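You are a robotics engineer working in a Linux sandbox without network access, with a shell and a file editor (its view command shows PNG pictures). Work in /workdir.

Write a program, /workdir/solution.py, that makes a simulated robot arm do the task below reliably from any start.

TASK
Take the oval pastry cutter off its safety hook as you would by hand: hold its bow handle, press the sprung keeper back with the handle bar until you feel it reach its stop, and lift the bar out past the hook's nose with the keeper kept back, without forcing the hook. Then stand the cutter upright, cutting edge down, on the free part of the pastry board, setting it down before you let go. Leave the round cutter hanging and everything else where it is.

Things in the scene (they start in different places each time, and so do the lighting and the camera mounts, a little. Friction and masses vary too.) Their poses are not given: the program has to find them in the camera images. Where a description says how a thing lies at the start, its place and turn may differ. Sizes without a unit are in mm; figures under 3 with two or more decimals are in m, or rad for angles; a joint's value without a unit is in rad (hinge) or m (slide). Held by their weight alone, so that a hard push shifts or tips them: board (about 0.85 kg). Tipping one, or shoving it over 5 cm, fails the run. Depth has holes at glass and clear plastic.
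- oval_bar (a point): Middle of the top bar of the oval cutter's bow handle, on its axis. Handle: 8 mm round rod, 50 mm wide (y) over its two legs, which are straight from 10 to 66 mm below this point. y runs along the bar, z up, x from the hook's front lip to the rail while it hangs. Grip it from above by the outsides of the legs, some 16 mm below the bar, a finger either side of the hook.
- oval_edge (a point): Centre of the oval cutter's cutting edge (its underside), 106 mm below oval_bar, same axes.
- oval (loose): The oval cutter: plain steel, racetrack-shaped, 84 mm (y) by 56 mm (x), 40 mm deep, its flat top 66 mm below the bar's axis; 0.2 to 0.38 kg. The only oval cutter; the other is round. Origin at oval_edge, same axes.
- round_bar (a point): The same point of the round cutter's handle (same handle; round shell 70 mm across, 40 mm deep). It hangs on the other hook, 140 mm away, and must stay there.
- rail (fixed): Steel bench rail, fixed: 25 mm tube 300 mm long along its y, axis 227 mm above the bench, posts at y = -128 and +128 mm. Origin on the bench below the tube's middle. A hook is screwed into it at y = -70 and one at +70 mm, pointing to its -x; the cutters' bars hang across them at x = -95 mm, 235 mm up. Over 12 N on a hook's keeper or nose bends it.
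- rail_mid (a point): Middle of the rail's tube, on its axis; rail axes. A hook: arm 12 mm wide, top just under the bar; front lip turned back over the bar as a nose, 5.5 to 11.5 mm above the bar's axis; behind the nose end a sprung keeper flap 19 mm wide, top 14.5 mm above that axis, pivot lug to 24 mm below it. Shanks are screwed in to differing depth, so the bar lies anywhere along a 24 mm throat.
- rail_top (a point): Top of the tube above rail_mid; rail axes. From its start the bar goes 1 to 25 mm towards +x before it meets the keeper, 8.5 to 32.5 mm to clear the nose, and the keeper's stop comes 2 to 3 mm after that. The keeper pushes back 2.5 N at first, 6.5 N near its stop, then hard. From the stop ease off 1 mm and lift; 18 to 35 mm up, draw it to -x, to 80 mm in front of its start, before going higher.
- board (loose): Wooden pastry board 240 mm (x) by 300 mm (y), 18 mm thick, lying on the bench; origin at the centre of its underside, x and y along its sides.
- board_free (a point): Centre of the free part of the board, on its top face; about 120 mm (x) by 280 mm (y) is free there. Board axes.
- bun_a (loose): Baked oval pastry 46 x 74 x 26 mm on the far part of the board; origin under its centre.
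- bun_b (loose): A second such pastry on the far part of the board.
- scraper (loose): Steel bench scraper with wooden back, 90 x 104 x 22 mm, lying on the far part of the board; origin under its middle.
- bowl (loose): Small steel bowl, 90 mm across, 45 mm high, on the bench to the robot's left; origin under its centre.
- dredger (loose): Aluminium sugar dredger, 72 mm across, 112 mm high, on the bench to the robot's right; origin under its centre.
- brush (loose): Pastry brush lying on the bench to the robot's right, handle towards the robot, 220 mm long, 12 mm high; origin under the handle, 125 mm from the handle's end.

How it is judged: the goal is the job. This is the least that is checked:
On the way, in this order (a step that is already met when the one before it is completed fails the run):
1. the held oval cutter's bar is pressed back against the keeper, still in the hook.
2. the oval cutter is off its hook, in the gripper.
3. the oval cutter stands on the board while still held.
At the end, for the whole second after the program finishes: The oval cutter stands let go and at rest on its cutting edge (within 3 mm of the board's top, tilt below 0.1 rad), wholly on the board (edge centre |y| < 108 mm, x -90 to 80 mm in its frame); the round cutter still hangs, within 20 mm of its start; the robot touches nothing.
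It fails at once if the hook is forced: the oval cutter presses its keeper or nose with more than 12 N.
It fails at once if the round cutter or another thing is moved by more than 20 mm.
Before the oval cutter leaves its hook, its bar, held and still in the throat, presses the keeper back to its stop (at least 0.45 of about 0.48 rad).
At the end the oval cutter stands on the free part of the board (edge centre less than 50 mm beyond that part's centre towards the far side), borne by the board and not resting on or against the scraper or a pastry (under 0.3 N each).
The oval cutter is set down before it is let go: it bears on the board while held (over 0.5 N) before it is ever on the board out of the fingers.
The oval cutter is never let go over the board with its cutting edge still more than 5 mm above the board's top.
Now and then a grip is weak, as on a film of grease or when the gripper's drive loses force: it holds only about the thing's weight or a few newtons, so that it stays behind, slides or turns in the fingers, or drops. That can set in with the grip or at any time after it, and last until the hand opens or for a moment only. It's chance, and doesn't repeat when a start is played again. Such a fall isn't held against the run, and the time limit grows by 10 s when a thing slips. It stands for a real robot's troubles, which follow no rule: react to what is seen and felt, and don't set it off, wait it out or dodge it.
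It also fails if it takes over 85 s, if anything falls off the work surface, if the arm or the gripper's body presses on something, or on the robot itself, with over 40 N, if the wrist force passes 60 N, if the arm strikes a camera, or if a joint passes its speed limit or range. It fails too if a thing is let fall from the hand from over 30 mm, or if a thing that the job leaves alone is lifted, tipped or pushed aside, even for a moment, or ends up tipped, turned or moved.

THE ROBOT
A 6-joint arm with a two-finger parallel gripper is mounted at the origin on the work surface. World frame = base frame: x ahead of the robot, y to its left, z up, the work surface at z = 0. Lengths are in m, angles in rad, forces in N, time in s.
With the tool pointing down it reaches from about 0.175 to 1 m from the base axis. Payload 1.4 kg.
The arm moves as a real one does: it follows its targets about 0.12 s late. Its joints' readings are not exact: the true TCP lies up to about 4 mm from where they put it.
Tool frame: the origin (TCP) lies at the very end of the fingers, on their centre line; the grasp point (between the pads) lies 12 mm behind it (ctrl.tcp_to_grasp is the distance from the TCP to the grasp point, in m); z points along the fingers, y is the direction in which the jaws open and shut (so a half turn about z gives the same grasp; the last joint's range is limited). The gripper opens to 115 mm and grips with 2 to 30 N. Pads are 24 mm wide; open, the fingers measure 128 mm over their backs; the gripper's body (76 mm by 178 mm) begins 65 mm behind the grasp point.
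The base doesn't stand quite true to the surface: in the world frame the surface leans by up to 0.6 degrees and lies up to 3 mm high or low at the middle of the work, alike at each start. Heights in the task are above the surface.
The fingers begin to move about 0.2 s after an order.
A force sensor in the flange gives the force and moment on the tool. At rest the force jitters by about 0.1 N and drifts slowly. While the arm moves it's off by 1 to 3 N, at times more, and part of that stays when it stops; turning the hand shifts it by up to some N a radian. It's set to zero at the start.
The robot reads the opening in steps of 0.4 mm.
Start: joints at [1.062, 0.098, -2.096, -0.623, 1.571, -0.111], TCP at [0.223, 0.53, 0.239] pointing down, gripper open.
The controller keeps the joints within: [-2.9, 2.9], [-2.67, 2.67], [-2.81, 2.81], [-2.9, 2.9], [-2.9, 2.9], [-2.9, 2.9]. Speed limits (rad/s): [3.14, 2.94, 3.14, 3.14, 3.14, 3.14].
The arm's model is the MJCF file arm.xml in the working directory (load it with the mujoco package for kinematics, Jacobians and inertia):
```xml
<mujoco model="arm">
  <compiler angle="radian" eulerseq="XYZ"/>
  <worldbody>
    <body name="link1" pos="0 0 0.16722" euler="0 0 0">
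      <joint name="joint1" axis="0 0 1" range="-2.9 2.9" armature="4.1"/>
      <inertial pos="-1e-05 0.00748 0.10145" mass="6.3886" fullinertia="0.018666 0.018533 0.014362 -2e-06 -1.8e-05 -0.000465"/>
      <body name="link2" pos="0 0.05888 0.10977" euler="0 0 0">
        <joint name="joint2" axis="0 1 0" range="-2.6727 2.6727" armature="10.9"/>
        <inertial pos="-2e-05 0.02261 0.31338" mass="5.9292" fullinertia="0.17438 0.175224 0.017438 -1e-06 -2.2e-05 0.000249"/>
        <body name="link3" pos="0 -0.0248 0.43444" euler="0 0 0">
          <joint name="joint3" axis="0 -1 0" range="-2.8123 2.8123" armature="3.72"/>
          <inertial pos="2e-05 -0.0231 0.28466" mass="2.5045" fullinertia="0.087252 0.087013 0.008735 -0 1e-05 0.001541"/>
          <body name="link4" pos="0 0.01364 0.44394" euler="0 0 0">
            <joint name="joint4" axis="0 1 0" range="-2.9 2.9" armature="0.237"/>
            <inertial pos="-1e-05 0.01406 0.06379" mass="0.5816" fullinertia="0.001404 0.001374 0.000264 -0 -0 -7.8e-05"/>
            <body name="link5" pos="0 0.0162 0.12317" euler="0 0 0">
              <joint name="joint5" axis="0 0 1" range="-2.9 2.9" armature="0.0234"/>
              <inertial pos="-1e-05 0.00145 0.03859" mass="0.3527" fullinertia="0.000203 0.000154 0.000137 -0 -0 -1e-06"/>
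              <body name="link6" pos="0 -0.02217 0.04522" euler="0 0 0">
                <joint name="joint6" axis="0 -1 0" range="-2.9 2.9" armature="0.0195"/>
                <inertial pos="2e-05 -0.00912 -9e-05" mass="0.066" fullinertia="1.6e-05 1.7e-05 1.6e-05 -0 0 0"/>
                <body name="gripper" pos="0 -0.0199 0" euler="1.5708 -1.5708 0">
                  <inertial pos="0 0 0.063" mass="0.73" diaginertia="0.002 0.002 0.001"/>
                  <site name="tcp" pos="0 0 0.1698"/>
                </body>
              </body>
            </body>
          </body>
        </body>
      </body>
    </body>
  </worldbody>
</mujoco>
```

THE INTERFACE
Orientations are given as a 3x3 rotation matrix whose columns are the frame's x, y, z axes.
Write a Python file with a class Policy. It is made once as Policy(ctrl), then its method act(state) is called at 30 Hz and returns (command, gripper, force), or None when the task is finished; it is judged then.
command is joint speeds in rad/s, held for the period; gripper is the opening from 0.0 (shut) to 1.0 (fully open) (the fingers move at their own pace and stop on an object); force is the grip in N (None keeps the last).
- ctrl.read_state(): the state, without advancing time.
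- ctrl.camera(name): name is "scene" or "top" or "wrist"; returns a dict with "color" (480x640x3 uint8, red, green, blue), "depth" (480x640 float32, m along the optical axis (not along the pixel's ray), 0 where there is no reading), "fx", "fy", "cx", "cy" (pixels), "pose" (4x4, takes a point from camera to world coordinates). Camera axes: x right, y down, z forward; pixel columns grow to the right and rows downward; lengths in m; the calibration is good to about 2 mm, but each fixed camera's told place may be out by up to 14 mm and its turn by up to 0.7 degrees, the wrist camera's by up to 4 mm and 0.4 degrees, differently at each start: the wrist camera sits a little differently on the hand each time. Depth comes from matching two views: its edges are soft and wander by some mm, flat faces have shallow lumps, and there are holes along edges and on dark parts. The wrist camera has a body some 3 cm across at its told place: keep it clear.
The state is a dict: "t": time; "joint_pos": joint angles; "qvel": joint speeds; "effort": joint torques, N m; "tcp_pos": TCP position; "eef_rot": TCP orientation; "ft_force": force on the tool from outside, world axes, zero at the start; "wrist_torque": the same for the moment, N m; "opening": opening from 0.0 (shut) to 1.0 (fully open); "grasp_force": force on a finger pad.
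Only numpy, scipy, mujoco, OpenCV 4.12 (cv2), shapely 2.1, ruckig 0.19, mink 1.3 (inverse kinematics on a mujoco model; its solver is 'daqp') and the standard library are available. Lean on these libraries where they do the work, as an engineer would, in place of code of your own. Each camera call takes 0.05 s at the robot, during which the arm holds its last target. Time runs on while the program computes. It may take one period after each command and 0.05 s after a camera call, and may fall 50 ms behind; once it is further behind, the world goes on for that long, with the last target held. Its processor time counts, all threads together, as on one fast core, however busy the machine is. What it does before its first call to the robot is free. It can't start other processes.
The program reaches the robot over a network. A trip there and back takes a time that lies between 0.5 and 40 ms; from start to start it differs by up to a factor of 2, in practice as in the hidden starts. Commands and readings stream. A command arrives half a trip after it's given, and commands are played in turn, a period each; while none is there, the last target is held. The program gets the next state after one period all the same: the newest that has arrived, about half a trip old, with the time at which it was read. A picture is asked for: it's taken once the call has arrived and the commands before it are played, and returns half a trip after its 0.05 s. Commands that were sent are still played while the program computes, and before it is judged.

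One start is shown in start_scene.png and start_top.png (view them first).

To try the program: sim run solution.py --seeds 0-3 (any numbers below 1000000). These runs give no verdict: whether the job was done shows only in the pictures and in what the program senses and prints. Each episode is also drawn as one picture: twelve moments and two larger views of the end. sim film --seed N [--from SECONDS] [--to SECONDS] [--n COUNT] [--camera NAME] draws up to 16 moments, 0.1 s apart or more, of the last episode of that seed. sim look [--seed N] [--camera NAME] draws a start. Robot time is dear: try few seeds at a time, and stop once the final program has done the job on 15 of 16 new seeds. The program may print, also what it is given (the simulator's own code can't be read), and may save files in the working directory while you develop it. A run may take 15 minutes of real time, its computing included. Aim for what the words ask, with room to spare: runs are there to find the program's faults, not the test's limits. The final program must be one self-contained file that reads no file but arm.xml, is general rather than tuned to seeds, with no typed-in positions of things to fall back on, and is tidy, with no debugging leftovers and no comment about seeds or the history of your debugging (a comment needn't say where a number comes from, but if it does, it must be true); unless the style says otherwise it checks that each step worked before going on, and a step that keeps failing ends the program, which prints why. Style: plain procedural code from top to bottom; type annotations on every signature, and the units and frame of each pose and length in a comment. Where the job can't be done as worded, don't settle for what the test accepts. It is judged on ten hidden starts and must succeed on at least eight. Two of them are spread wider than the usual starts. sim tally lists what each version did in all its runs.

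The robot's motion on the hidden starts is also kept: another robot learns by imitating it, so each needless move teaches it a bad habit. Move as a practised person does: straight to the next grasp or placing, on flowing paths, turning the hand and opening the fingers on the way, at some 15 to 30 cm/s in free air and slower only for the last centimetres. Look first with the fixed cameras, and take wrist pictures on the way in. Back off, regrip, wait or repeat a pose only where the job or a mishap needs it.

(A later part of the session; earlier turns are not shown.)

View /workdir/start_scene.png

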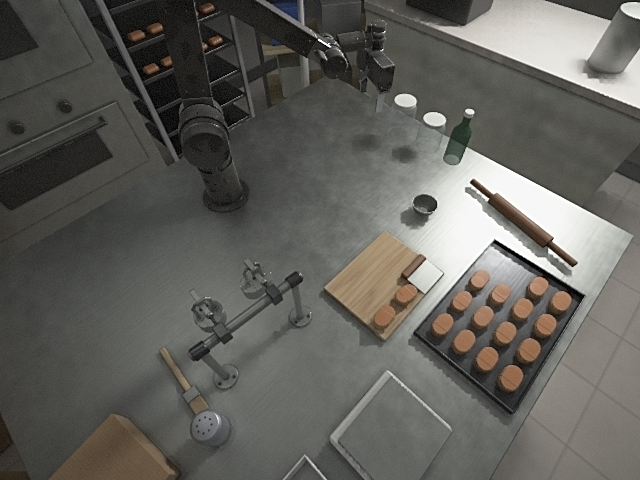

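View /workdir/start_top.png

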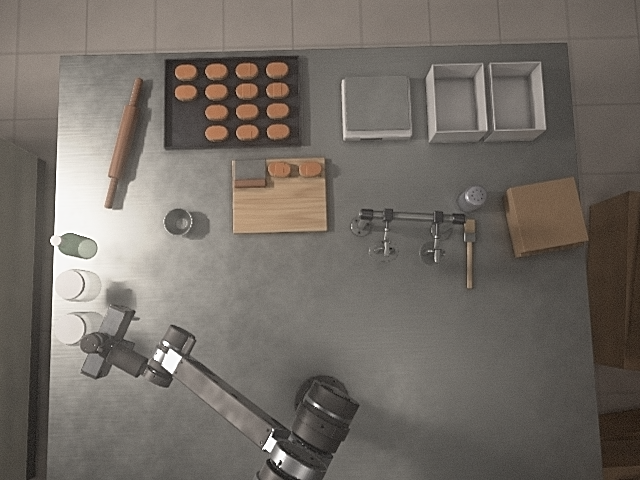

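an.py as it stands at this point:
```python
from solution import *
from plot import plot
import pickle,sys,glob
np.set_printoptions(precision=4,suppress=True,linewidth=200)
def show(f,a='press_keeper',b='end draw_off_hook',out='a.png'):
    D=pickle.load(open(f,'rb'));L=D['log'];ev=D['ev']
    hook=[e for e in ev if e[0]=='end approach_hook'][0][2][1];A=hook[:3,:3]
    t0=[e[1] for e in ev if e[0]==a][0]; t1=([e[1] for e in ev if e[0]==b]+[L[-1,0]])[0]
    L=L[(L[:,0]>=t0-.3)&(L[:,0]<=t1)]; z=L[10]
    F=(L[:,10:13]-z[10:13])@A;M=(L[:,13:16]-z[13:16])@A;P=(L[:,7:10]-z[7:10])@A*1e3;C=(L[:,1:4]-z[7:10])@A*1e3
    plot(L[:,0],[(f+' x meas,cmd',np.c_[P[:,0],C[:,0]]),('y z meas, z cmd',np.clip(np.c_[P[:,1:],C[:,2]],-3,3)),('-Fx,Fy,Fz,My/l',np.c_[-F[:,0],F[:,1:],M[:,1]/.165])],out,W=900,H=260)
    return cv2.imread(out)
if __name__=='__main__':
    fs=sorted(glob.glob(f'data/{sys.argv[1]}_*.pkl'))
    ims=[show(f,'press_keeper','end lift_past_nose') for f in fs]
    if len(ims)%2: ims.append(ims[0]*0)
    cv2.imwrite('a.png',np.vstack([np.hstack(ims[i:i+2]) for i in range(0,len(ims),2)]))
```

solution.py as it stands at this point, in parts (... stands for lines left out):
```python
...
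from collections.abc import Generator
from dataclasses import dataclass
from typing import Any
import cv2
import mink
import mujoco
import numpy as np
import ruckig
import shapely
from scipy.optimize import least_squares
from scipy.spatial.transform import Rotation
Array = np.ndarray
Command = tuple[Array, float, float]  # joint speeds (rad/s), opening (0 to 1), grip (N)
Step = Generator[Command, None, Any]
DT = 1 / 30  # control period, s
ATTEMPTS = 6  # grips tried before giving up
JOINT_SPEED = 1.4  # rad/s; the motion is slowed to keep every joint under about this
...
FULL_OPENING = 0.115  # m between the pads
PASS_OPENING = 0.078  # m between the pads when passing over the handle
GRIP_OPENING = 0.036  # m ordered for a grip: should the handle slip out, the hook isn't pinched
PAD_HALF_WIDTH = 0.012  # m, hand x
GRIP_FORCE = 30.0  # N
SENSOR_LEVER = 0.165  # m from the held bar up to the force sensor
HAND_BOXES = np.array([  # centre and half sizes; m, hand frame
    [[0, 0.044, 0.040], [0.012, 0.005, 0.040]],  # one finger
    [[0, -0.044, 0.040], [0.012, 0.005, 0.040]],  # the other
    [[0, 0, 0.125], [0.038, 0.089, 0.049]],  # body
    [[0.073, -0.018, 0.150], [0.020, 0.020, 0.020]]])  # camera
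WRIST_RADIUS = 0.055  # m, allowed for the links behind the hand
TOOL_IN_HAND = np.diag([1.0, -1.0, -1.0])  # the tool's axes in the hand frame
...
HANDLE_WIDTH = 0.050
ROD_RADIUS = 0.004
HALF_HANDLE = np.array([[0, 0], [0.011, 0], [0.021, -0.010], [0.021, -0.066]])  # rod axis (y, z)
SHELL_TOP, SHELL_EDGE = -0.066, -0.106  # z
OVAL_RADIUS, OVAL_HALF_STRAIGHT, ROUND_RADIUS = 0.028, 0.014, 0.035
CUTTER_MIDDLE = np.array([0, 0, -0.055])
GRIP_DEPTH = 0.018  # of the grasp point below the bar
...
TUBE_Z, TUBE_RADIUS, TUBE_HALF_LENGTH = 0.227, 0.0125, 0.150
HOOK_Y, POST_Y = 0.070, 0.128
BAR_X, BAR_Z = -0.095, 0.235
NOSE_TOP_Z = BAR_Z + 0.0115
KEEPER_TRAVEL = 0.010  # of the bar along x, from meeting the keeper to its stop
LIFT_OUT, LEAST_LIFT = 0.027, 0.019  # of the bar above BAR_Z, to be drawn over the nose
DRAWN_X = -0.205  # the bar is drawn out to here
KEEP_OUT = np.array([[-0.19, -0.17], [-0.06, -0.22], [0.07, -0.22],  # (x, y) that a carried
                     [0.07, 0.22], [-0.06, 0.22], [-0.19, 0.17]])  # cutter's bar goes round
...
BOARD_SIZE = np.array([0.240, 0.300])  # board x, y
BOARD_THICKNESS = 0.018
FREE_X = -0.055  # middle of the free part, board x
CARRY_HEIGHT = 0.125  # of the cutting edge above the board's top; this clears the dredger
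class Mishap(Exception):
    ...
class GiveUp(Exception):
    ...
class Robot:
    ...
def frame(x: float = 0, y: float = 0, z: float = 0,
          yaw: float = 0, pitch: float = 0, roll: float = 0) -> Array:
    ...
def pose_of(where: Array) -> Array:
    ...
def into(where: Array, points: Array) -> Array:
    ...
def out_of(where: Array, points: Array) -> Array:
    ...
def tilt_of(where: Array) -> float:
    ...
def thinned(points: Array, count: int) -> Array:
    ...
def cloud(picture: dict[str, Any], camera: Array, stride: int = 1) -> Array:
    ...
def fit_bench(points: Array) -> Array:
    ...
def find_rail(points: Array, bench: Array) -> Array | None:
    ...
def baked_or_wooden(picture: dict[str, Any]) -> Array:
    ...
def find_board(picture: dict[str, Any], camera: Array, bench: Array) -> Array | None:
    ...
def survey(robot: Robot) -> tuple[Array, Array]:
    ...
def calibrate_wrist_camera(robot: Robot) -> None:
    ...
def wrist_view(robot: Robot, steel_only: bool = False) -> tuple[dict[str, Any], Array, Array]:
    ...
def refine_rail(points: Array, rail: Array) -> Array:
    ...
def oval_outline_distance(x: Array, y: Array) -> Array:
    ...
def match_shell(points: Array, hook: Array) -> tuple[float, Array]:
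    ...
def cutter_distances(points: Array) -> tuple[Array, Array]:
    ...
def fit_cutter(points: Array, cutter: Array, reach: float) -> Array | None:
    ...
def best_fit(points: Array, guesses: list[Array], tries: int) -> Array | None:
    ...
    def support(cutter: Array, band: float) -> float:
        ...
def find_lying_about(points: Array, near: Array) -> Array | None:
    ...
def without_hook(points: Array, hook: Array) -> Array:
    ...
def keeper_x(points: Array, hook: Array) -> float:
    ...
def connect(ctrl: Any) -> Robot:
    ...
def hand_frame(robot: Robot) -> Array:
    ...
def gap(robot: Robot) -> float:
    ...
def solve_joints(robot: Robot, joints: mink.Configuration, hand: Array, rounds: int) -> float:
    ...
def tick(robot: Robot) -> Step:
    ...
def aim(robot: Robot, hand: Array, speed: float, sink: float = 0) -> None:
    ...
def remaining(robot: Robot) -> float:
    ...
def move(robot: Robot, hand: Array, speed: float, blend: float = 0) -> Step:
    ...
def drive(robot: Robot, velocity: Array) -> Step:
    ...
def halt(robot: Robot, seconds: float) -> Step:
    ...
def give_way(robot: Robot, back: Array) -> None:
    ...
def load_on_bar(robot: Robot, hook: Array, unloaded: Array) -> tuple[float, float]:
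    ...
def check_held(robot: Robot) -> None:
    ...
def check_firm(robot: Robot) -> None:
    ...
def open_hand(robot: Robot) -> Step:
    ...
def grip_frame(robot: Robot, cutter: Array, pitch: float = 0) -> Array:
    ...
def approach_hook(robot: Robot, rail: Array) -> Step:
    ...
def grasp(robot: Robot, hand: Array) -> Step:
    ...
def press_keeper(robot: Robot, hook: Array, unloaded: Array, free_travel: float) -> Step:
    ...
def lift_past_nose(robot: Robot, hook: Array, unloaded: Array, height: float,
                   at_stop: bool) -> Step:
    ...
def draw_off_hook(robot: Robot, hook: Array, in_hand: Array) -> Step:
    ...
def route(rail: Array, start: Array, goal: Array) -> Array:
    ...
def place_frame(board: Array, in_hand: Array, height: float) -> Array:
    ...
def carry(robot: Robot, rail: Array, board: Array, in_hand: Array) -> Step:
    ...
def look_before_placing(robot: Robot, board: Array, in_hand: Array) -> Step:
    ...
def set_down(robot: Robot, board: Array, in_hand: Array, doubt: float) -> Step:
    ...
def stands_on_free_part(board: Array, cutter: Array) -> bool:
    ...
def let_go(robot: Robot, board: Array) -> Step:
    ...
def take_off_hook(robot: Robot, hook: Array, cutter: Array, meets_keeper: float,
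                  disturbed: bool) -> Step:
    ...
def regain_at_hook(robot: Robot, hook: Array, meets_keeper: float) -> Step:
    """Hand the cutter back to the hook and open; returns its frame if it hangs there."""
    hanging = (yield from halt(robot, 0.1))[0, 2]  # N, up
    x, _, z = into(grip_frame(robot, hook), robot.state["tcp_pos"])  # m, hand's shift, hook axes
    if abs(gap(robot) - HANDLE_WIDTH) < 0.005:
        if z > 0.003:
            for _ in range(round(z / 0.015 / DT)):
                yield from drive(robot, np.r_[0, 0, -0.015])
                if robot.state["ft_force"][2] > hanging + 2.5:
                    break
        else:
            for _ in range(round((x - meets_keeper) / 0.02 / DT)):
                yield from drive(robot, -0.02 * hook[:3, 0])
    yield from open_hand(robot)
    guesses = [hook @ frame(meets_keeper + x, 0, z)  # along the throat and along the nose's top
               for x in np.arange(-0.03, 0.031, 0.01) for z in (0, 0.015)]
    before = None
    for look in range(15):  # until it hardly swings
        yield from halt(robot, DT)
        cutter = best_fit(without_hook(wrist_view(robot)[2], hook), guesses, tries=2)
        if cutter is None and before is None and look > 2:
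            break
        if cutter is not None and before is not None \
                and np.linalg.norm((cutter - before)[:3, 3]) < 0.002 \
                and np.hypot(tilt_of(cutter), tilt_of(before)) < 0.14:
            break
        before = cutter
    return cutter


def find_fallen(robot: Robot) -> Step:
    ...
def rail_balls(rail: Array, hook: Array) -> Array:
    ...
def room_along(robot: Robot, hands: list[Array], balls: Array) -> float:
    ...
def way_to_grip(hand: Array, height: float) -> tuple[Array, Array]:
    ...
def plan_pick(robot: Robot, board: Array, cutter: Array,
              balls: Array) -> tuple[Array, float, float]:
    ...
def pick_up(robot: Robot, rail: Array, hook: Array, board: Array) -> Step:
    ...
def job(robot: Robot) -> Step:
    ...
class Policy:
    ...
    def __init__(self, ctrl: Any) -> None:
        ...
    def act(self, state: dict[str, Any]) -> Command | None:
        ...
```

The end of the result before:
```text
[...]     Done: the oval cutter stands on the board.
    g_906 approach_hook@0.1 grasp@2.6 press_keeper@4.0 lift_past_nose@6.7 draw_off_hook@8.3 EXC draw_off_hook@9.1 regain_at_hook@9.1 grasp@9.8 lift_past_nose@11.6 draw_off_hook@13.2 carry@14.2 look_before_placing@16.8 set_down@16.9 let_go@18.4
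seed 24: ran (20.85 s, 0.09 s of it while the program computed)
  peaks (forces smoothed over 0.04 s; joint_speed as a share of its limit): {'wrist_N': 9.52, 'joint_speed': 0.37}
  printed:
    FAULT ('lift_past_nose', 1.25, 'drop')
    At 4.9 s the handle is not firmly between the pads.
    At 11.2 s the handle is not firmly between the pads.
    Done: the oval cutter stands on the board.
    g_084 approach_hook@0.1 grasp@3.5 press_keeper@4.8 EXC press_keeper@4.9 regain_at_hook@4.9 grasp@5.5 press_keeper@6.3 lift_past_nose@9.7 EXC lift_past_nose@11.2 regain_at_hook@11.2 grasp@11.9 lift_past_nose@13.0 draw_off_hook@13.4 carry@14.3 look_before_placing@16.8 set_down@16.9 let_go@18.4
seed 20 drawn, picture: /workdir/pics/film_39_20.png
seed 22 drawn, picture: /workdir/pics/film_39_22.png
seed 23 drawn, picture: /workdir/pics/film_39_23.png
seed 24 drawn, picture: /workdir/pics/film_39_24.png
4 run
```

```bash
cd /workdir; python -c "
from an import *
for f in ('g_780','g_906','g_084'):
  D=pickle.load(open(f'data/{f}.pkl','rb'))
  rail,hook,mk=[e for e in D['ev'] if e[0]=='end approach_hook'][0][2]
  print(f,mk,[(pose_of(np.linalg.inv(hook)@e[2])*1e3).round() for e in D['ev'] if e[0]=='end regain_at_hook'])
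ims=[show(f'data/{f}.pkl',b='carry') for f in ('g_780','g_906','g_084')]
cv2.imwrite('a.png',np.vstack([i[np.r_[0:260,520:780]] for i in ims]))"
```

View /workdir/a.png

```text
g_780 0.011218567845116361 [array([19., -0.,  9., -1., -5.,  1.]), array([ 10.,  -1.,  -0.,  -2., -17.,   4.])]
g_906 0.011051658942951667 [array([31.,  1., -1., -4., 83.,  3.])]
g_084 0.02075199294748573 [array([ 0., -1.,  0.,  5.,  7.,  7.]), array([21., -1., 16., 12., 38., 11.])]
```

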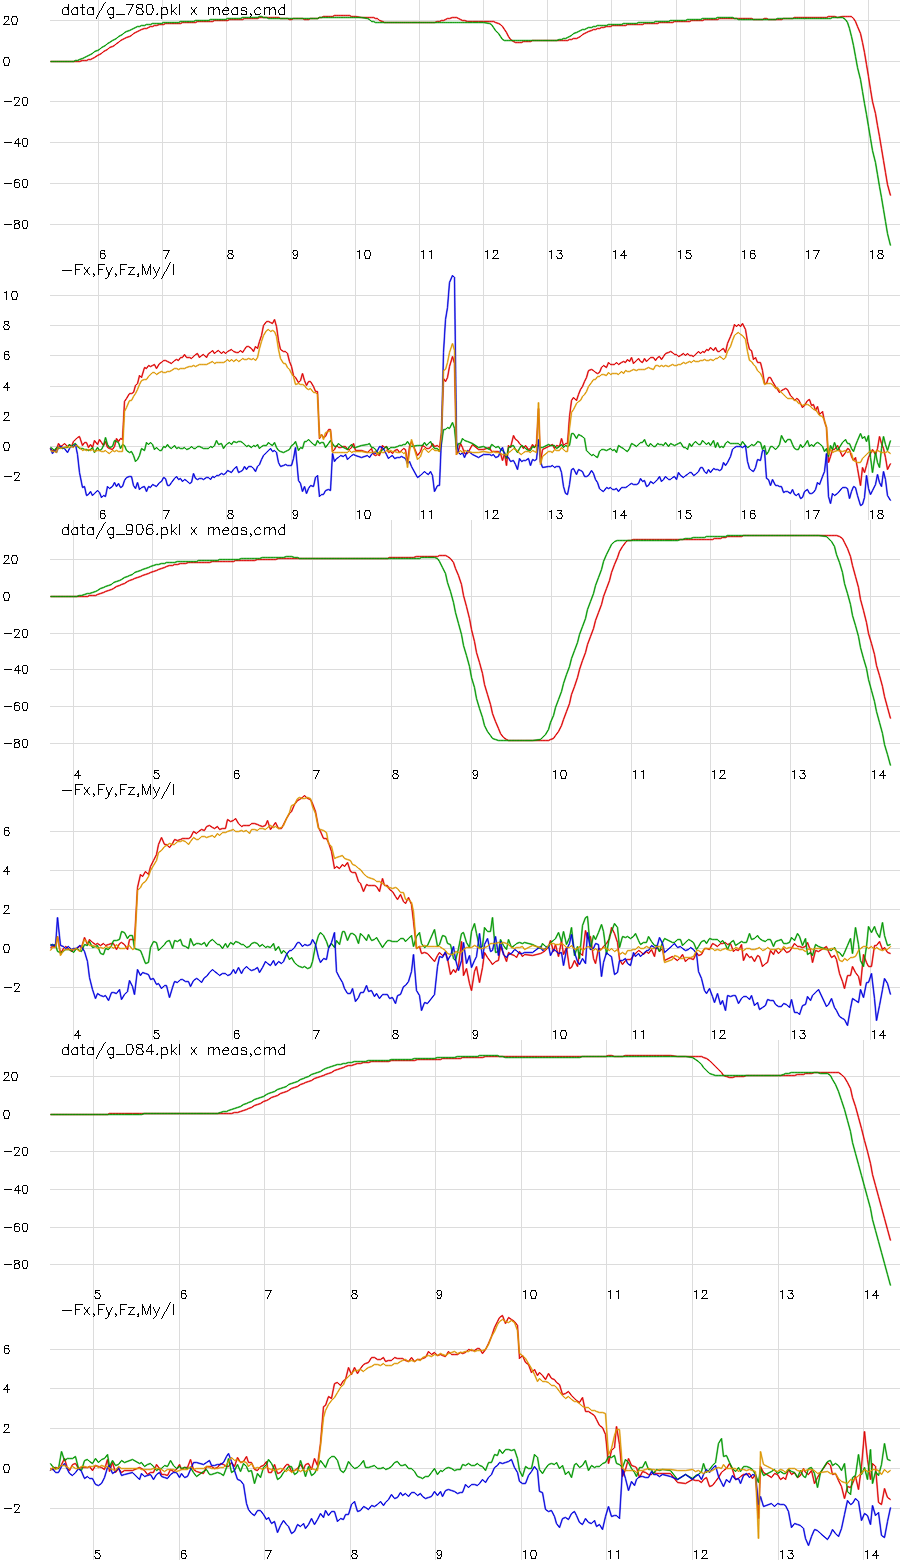

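```bash
cd /workdir; cat > e10.py <<'E'
exec(open('ed.py').read())
rep('''> hanging + 2.5:
                    break
''','''> hanging + 2.5:
                    give_way(robot, np.r_[0, 0, 0.0005])
                    break
''')
open('solution.py','w').write(s)
E
python e10.py; md5sum solution.py; sim run solution.py --seeds 100-107
```

```text
0d06a50cfb7eea2cd924293a543e72de  solution.py
seed 100: ran (15.46 s, 0.09 s of it while the program computed)
  peaks (forces smoothed over 0.04 s; joint_speed as a share of its limit): {'wrist_N': 9.59, 'joint_speed': 0.23}
  printed:
    Done: the oval cutter stands on the board.
seed 101: ran (16.97 s, 0.13 s of it while the program computed)
  peaks (forces smoothed over 0.04 s; joint_speed as a share of its limit): {'wrist_N': 10.46, 'joint_speed': 0.27}
  printed:
    Done: the oval cutter stands on the board.
seed 102: ran (14.72 s, 0.12 s of it while the program computed)
  peaks (forces smoothed over 0.04 s; joint_speed as a share of its limit): {'wrist_N': 10.3, 'joint_speed': 0.23}
  printed:
    Done: the oval cutter stands on the board.
seed 103: ran (16.96 s, 0.09 s of it while the program computed)
  peaks (forces smoothed over 0.04 s; joint_speed as a share of its limit): {'wrist_N': 8.01, 'joint_speed': 0.23}
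  printed:
    Done: the oval cutter stands on the board.
seed 104: ran (15.67 s, 0.07 s of it while the program computed)
  peaks (forces smoothed over 0.04 s; joint_speed as a share of its limit): {'wrist_N': 9.34, 'joint_speed': 0.2}
  printed:
    Done: the oval cutter stands on the board.
seed 105: ran (16.11 s, 0.11 s of it while the program computed)
  peaks (forces smoothed over 0.04 s; joint_speed as a share of its limit): {'wrist_N': 9.95, 'joint_speed': 0.23}
  printed:
    Done: the oval cutter stands on the board.
seed 106: ran (20.01 s, 0.07 s of it while the program computed)
  peaks (forces smoothed over 0.04 s; joint_speed as a share of its limit): {'wrist_N': 9.14, 'joint_speed': 0.25}
  printed:
    At 6.8 s the handle gives way in the fingers before the keeper's stop.
    Done: the oval cutter stands on the board.
seed 107: ran (15.61 s, 0.08 s of it while the program computed)
  peaks (forces smoothed over 0.04 s; joint_speed as a share of its limit): {'wrist_N': 9.09, 'joint_speed': 0.22}
  printed:
    Done: the oval cutter stands on the board.
seed 100 drawn, picture: /workdir/pics/film_47_100.png
seed 101 drawn, picture: /workdir/pics/film_47_101.png
seed 102 drawn, picture: /workdir/pics/film_47_102.png
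seed 103 drawn, picture: /workdir/pics/film_47_103.png
seed 104 drawn, picture: /workdir/pics/film_47_104.png
seed 105 drawn, picture: /workdir/pics/film_47_105.png
seed 106 drawn, picture: /workdir/pics/film_47_106.png
seed 107 drawn, picture: /workdir/pics/film_47_107.png
8 run
```

```bash
cd /workdir; sim run solution.py --seeds 108-115; cat > ends.py <<'E'
import cv2,glob,numpy as np
for name,R in (('a',range(100,108)),('b',range(108,116))):
    ims=[]
    for s in R:
        im=cv2.imread(glob.glob(f'pics/film_*_{s}.png')[-1]); e=cv2.resize(im[675:],(960,360)); cv2.putText(e,str(s),(400,30),0,1,(0,255,255),2); ims.append(e)
    cv2.imwrite(name+'.png',np.vstack([np.hstack(ims[i:i+2]) for i in range(0,8,2)]))
E
python ends.py
```

View /workdir/a.png

View /workdir/b.png

```text
seed 108: ran (15.55 s, 0.15 s of it while the program computed)
  peaks (forces smoothed over 0.04 s; joint_speed as a share of its limit): {'wrist_N': 7.9, 'joint_speed': 0.19}
  printed:
    Done: the oval cutter stands on the board.
seed 109: ran (17.96 s, 0.15 s of it while the program computed)
  peaks (forces smoothed over 0.04 s; joint_speed as a share of its limit): {'wrist_N': 11.29, 'joint_speed': 0.36}
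  printed:
    Done: the oval cutter stands on the board.
seed 110: ran (16.97 s, 0.13 s of it while the program computed)
  peaks (forces smoothed over 0.04 s; joint_speed as a share of its limit): {'wrist_N': 7.97, 'joint_speed': 0.26}
  printed:
    Done: the oval cutter stands on the board.
seed 111: ran (15.82 s, 0.12 s of it while the program computed)
  peaks (forces smoothed over 0.04 s; joint_speed as a share of its limit): {'wrist_N': 8.45, 'joint_speed': 0.19}
  printed:
    Done: the oval cutter stands on the board.
seed 112: ran (15.46 s, 0.05 s of it while the program computed)
  peaks (forces smoothed over 0.04 s; joint_speed as a share of its limit): {'wrist_N': 10.27, 'joint_speed': 0.19}
  printed:
    Done: the oval cutter stands on the board.
seed 113: ran (15.15 s, 0.14 s of it while the program computed)
  peaks (forces smoothed over 0.04 s; joint_speed as a share of its limit): {'wrist_N': 10.06, 'joint_speed': 0.21}
  printed:
    Done: the oval cutter stands on the board.
seed 114: ran (15.82 s, 0.08 s of it while the program computed)
  peaks (forces smoothed over 0.04 s; joint_speed as a share of its limit): {'wrist_N': 8.17, 'joint_speed': 0.21}
  printed:
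    Done: the oval cutter stands on the board.
seed 115: ran (15.83 s, 0.1 s of it while the program computed)
  peaks (forces smoothed over 0.04 s; joint_speed as a share of its limit): {'wrist_N': 10.11, 'joint_speed': 0.35}
  printed:
    Done: the oval cutter stands on the board.
seed 108 drawn, picture: /workdir/pics/film_55_108.png
seed 109 drawn, picture: /workdir/pics/film_55_109.png
seed 110 drawn, picture: /workdir/pics/film_55_110.png
seed 111 drawn, picture: /workdir/pics/film_55_111.png
seed 112 drawn, picture: /workdir/pics/film_55_112.png
seed 113 drawn, picture: /workdir/pics/film_55_113.png
seed 114 drawn, picture: /workdir/pics/film_55_114.png
seed 115 drawn, picture: /workdir/pics/film_55_115.png
8 run
```

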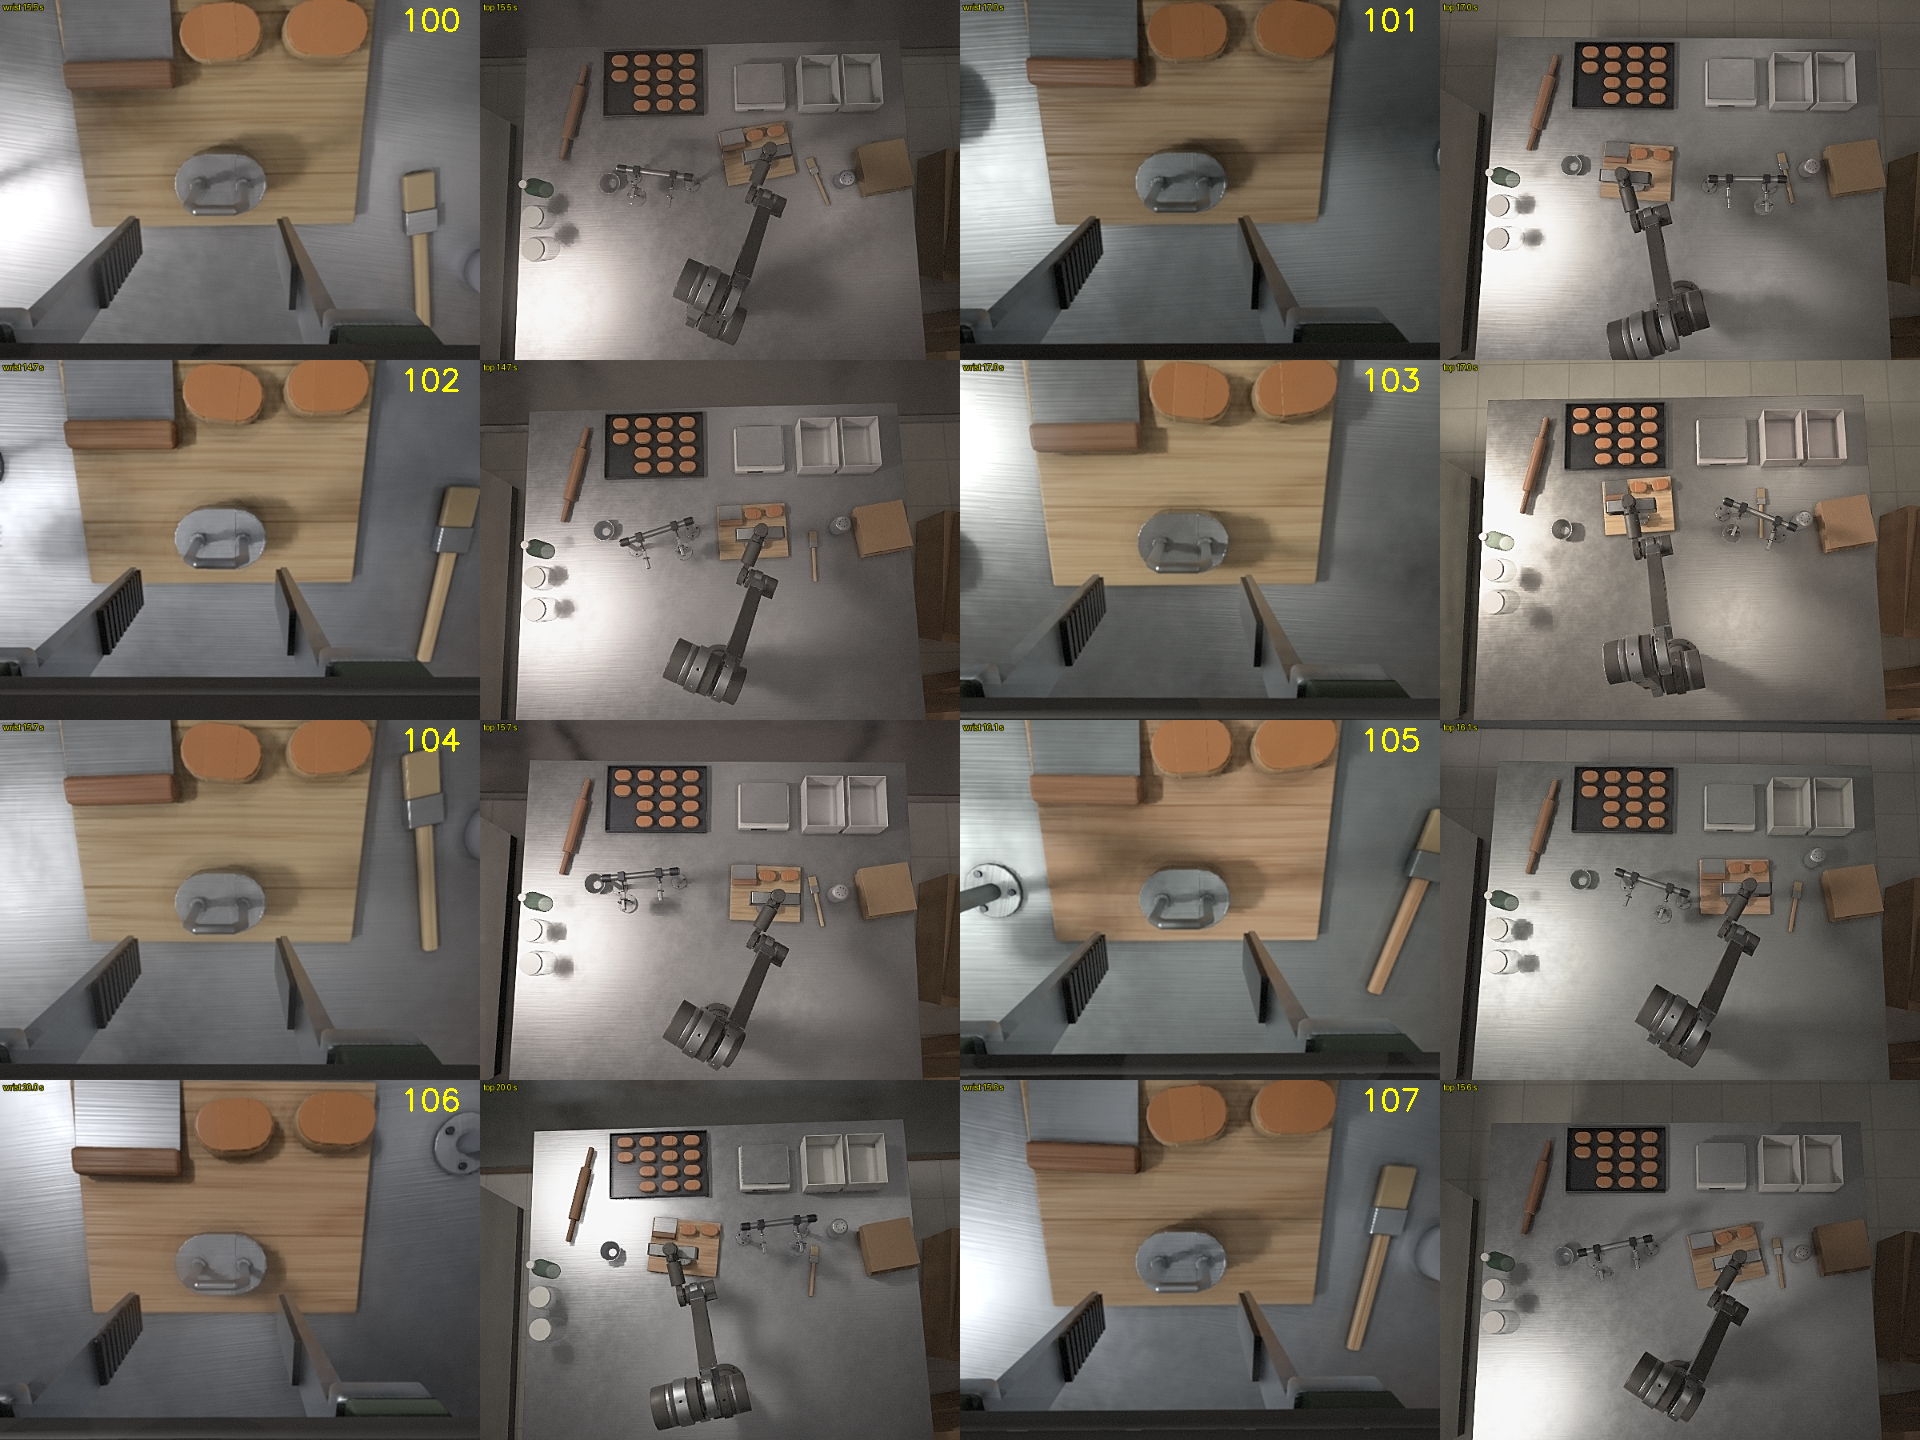

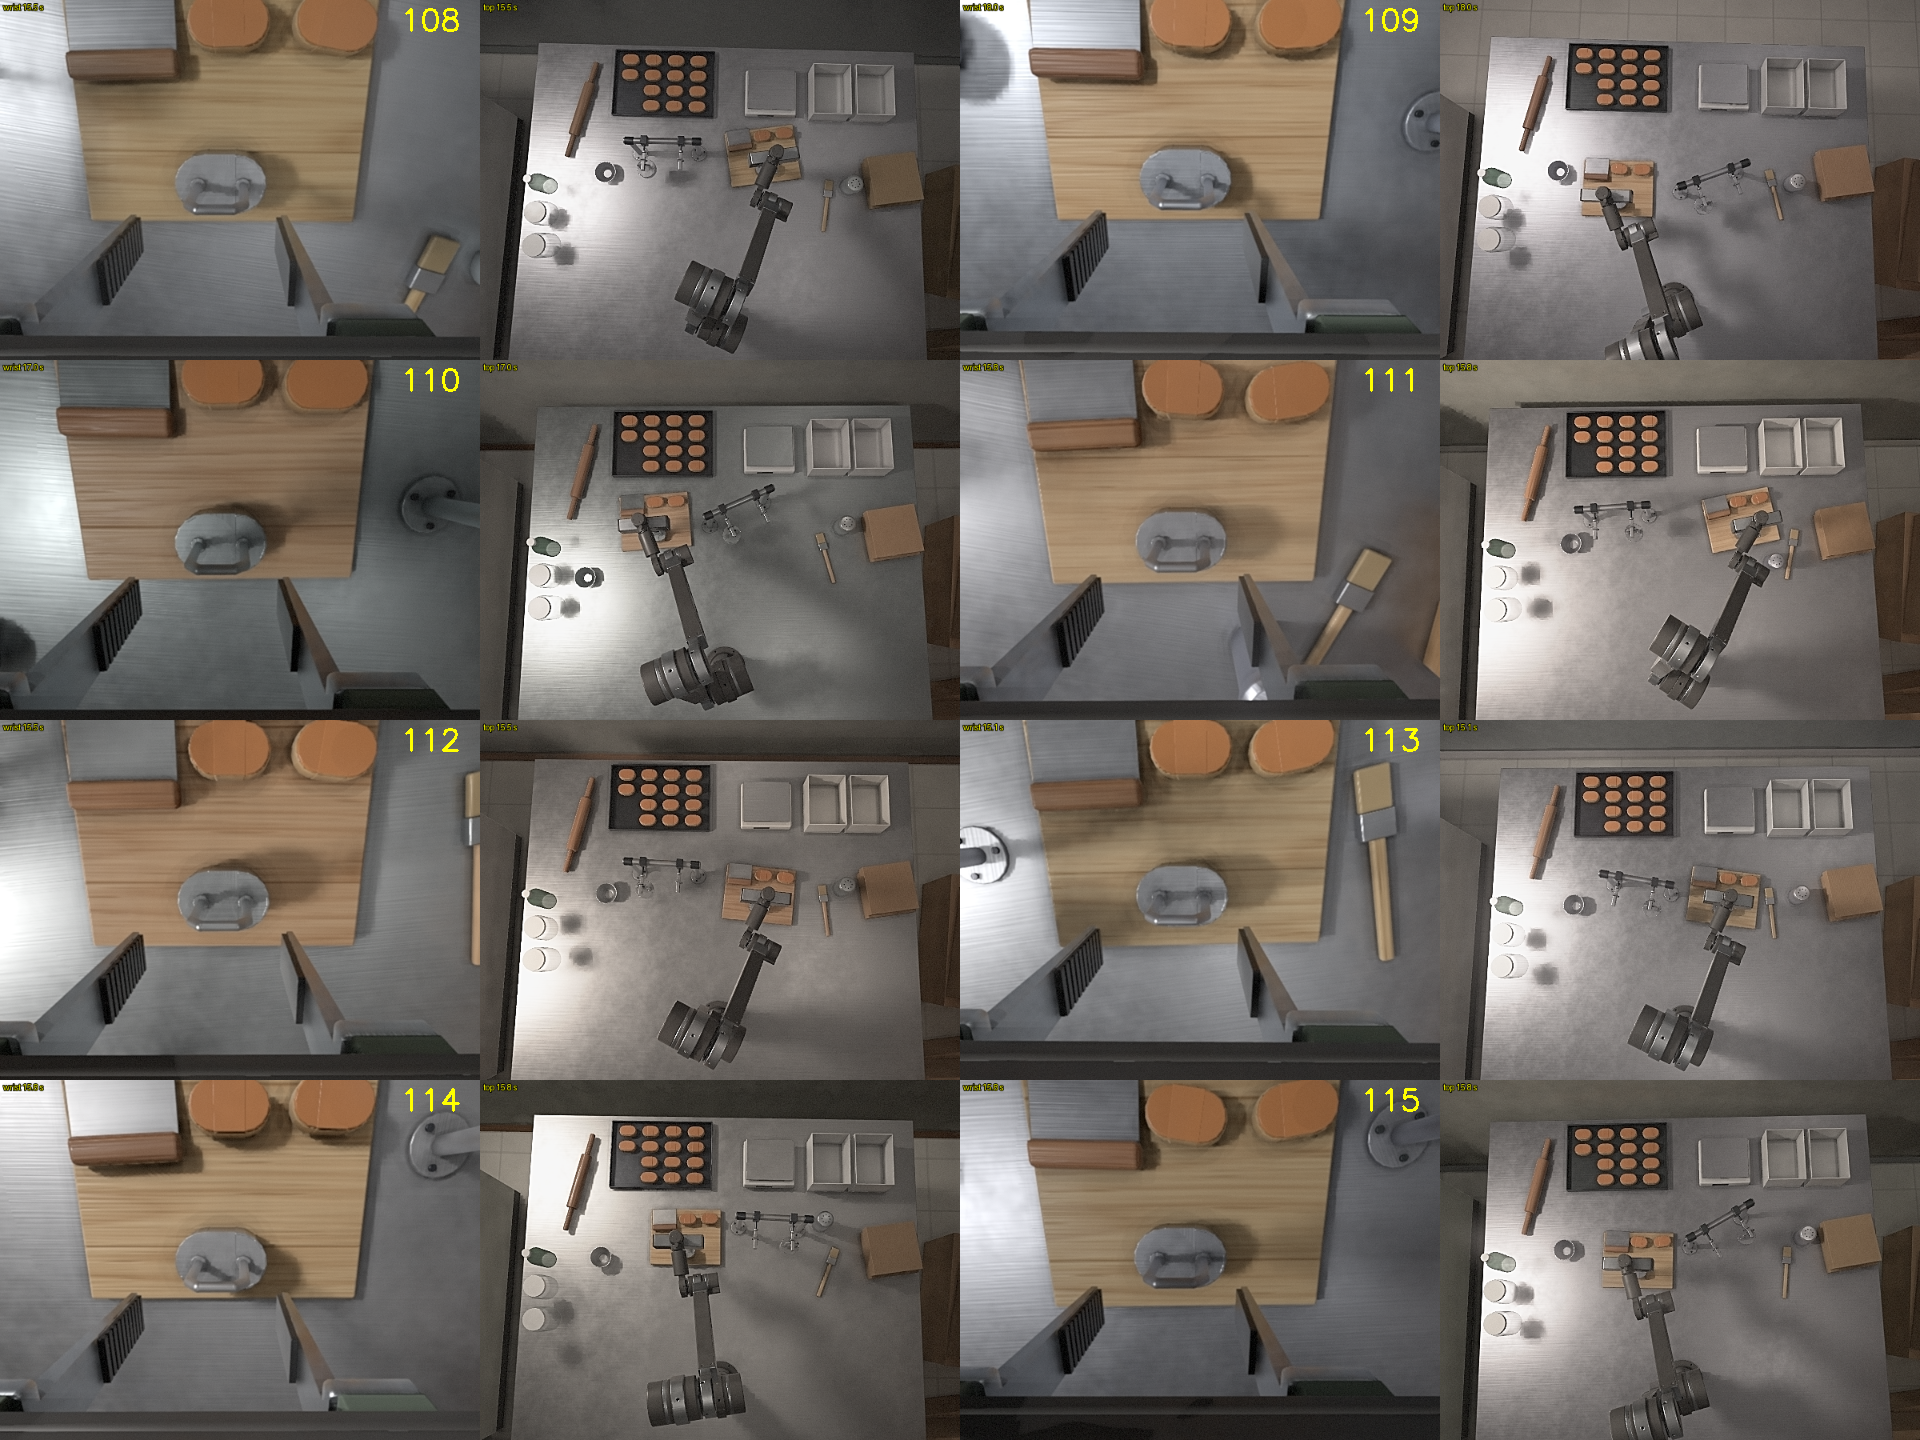

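```bash
cd /workdir; python - <<'E'
from an import *
import ast
out=[]
for f in sorted(glob.glob('data/[b-g]_*')):
    D=pickle.load(open(f,'rb'));L=D['log'];ev=D['ev']
    rail,hook,_=[e for e in ev if e[0]=='end approach_hook'][0][2]
    t0=[e[1] for e in ev if e[0]=='carry']; t1=[e[1] for e in ev if e[0] in('let_go','EXC carry','EXC set_down')]
    if not t0 or not t1: continue
    P=into(rail,L[(L[:,0]>t0[0])&(L[:,0]<t1[0]),7:10]); ry=-into(rail,hook[:3,3])[1]
    out.append(np.hypot(P[:,0]-BAR_X,P[:,1]-ry).min()-.035-.042)
print('least gap to round cutter while carrying, mm',np.round(min(out)*1e3),len(out))
T=ast.parse(open('solution.py').read())
print('unannotated:',[n.name for n in ast.walk(T) if isinstance(n,ast.FunctionDef) and (n.returns is None or any(a.annotation is None and a.arg!='self' for a in n.args.args))])
E
sim tally | tail -25; mkdir -p dev; for f in *.py *.sh a.png b.png c.png; do [ $f != solution.py ] && mv $f dev/; done; mv data dev/; rm -rf __pycache__; ls; md5sum solution.py
```

```text
least gap to round cutter while carrying, mm 21.0 23
unannotated: []
version 1, grab.py: 6 runs, on seeds 0-5; peak wrist force 0 N, highest fall 0 mm, largest shift of a thing to be left alone 0 mm
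version 2, look.py: 3 runs, on seeds 0-2; peak wrist force 1 N, highest fall 0 mm, largest shift of a thing to be left alone 0 mm
version 3, press.py: 2 runs, on seeds 0-1; peak wrist force 16 N, highest fall 0 mm, largest shift of a thing to be left alone 0 mm
version 4, ident.py: 1 runs, on seeds 1; peak wrist force 1 N, highest fall 0 mm, largest shift of a thing to be left alone 0 mm
version 5, dev.py: 3 runs, on seeds 0-2; peak wrist force 15 N, highest fall 0 mm, largest shift of a thing to be left alone 0 mm
version 6, dev.py: 4 runs, on seeds 0,3-5; peak wrist force 13 N, highest fall 0 mm, largest shift of a thing to be left alone 0 mm
version 7, dev.py: 4 runs, on seeds 6-9; peak wrist force 60 N, highest fall 127 mm, largest shift of a thing to be left alone 0 mm
version 8, dev.py: 4 runs, on seeds 10-13; peak wrist force 9 N, highest fall 118 mm, largest shift of a thing to be left alone 0 mm
version 9, dev.py: 4 runs, on seeds 14-17; peak wrist force 11 N, highest fall 0 mm, largest shift of a thing to be left alone 0 mm
version 10, dev.py: 4 runs, on seeds 18-21; peak wrist force 19 N, highest fall 2 mm, largest shift of a thing to be left alone 0 mm
version 11, dev.py: 4 runs, on seeds 20,22-24; peak wrist force 13 N, highest fall 113 mm, largest shift of a thing to be left alone 0 mm
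version 12, solution.py as it stands: 16 runs, on seeds 100-115; peak wrist force 11 N, highest fall 0 mm, largest shift of a thing to be left alone 0 mm
arm.xml
dev
pics
solution.py
start_scene.png
start_top.png
0d06a50cfb7eea2cd924293a543e72de  solution.py
```

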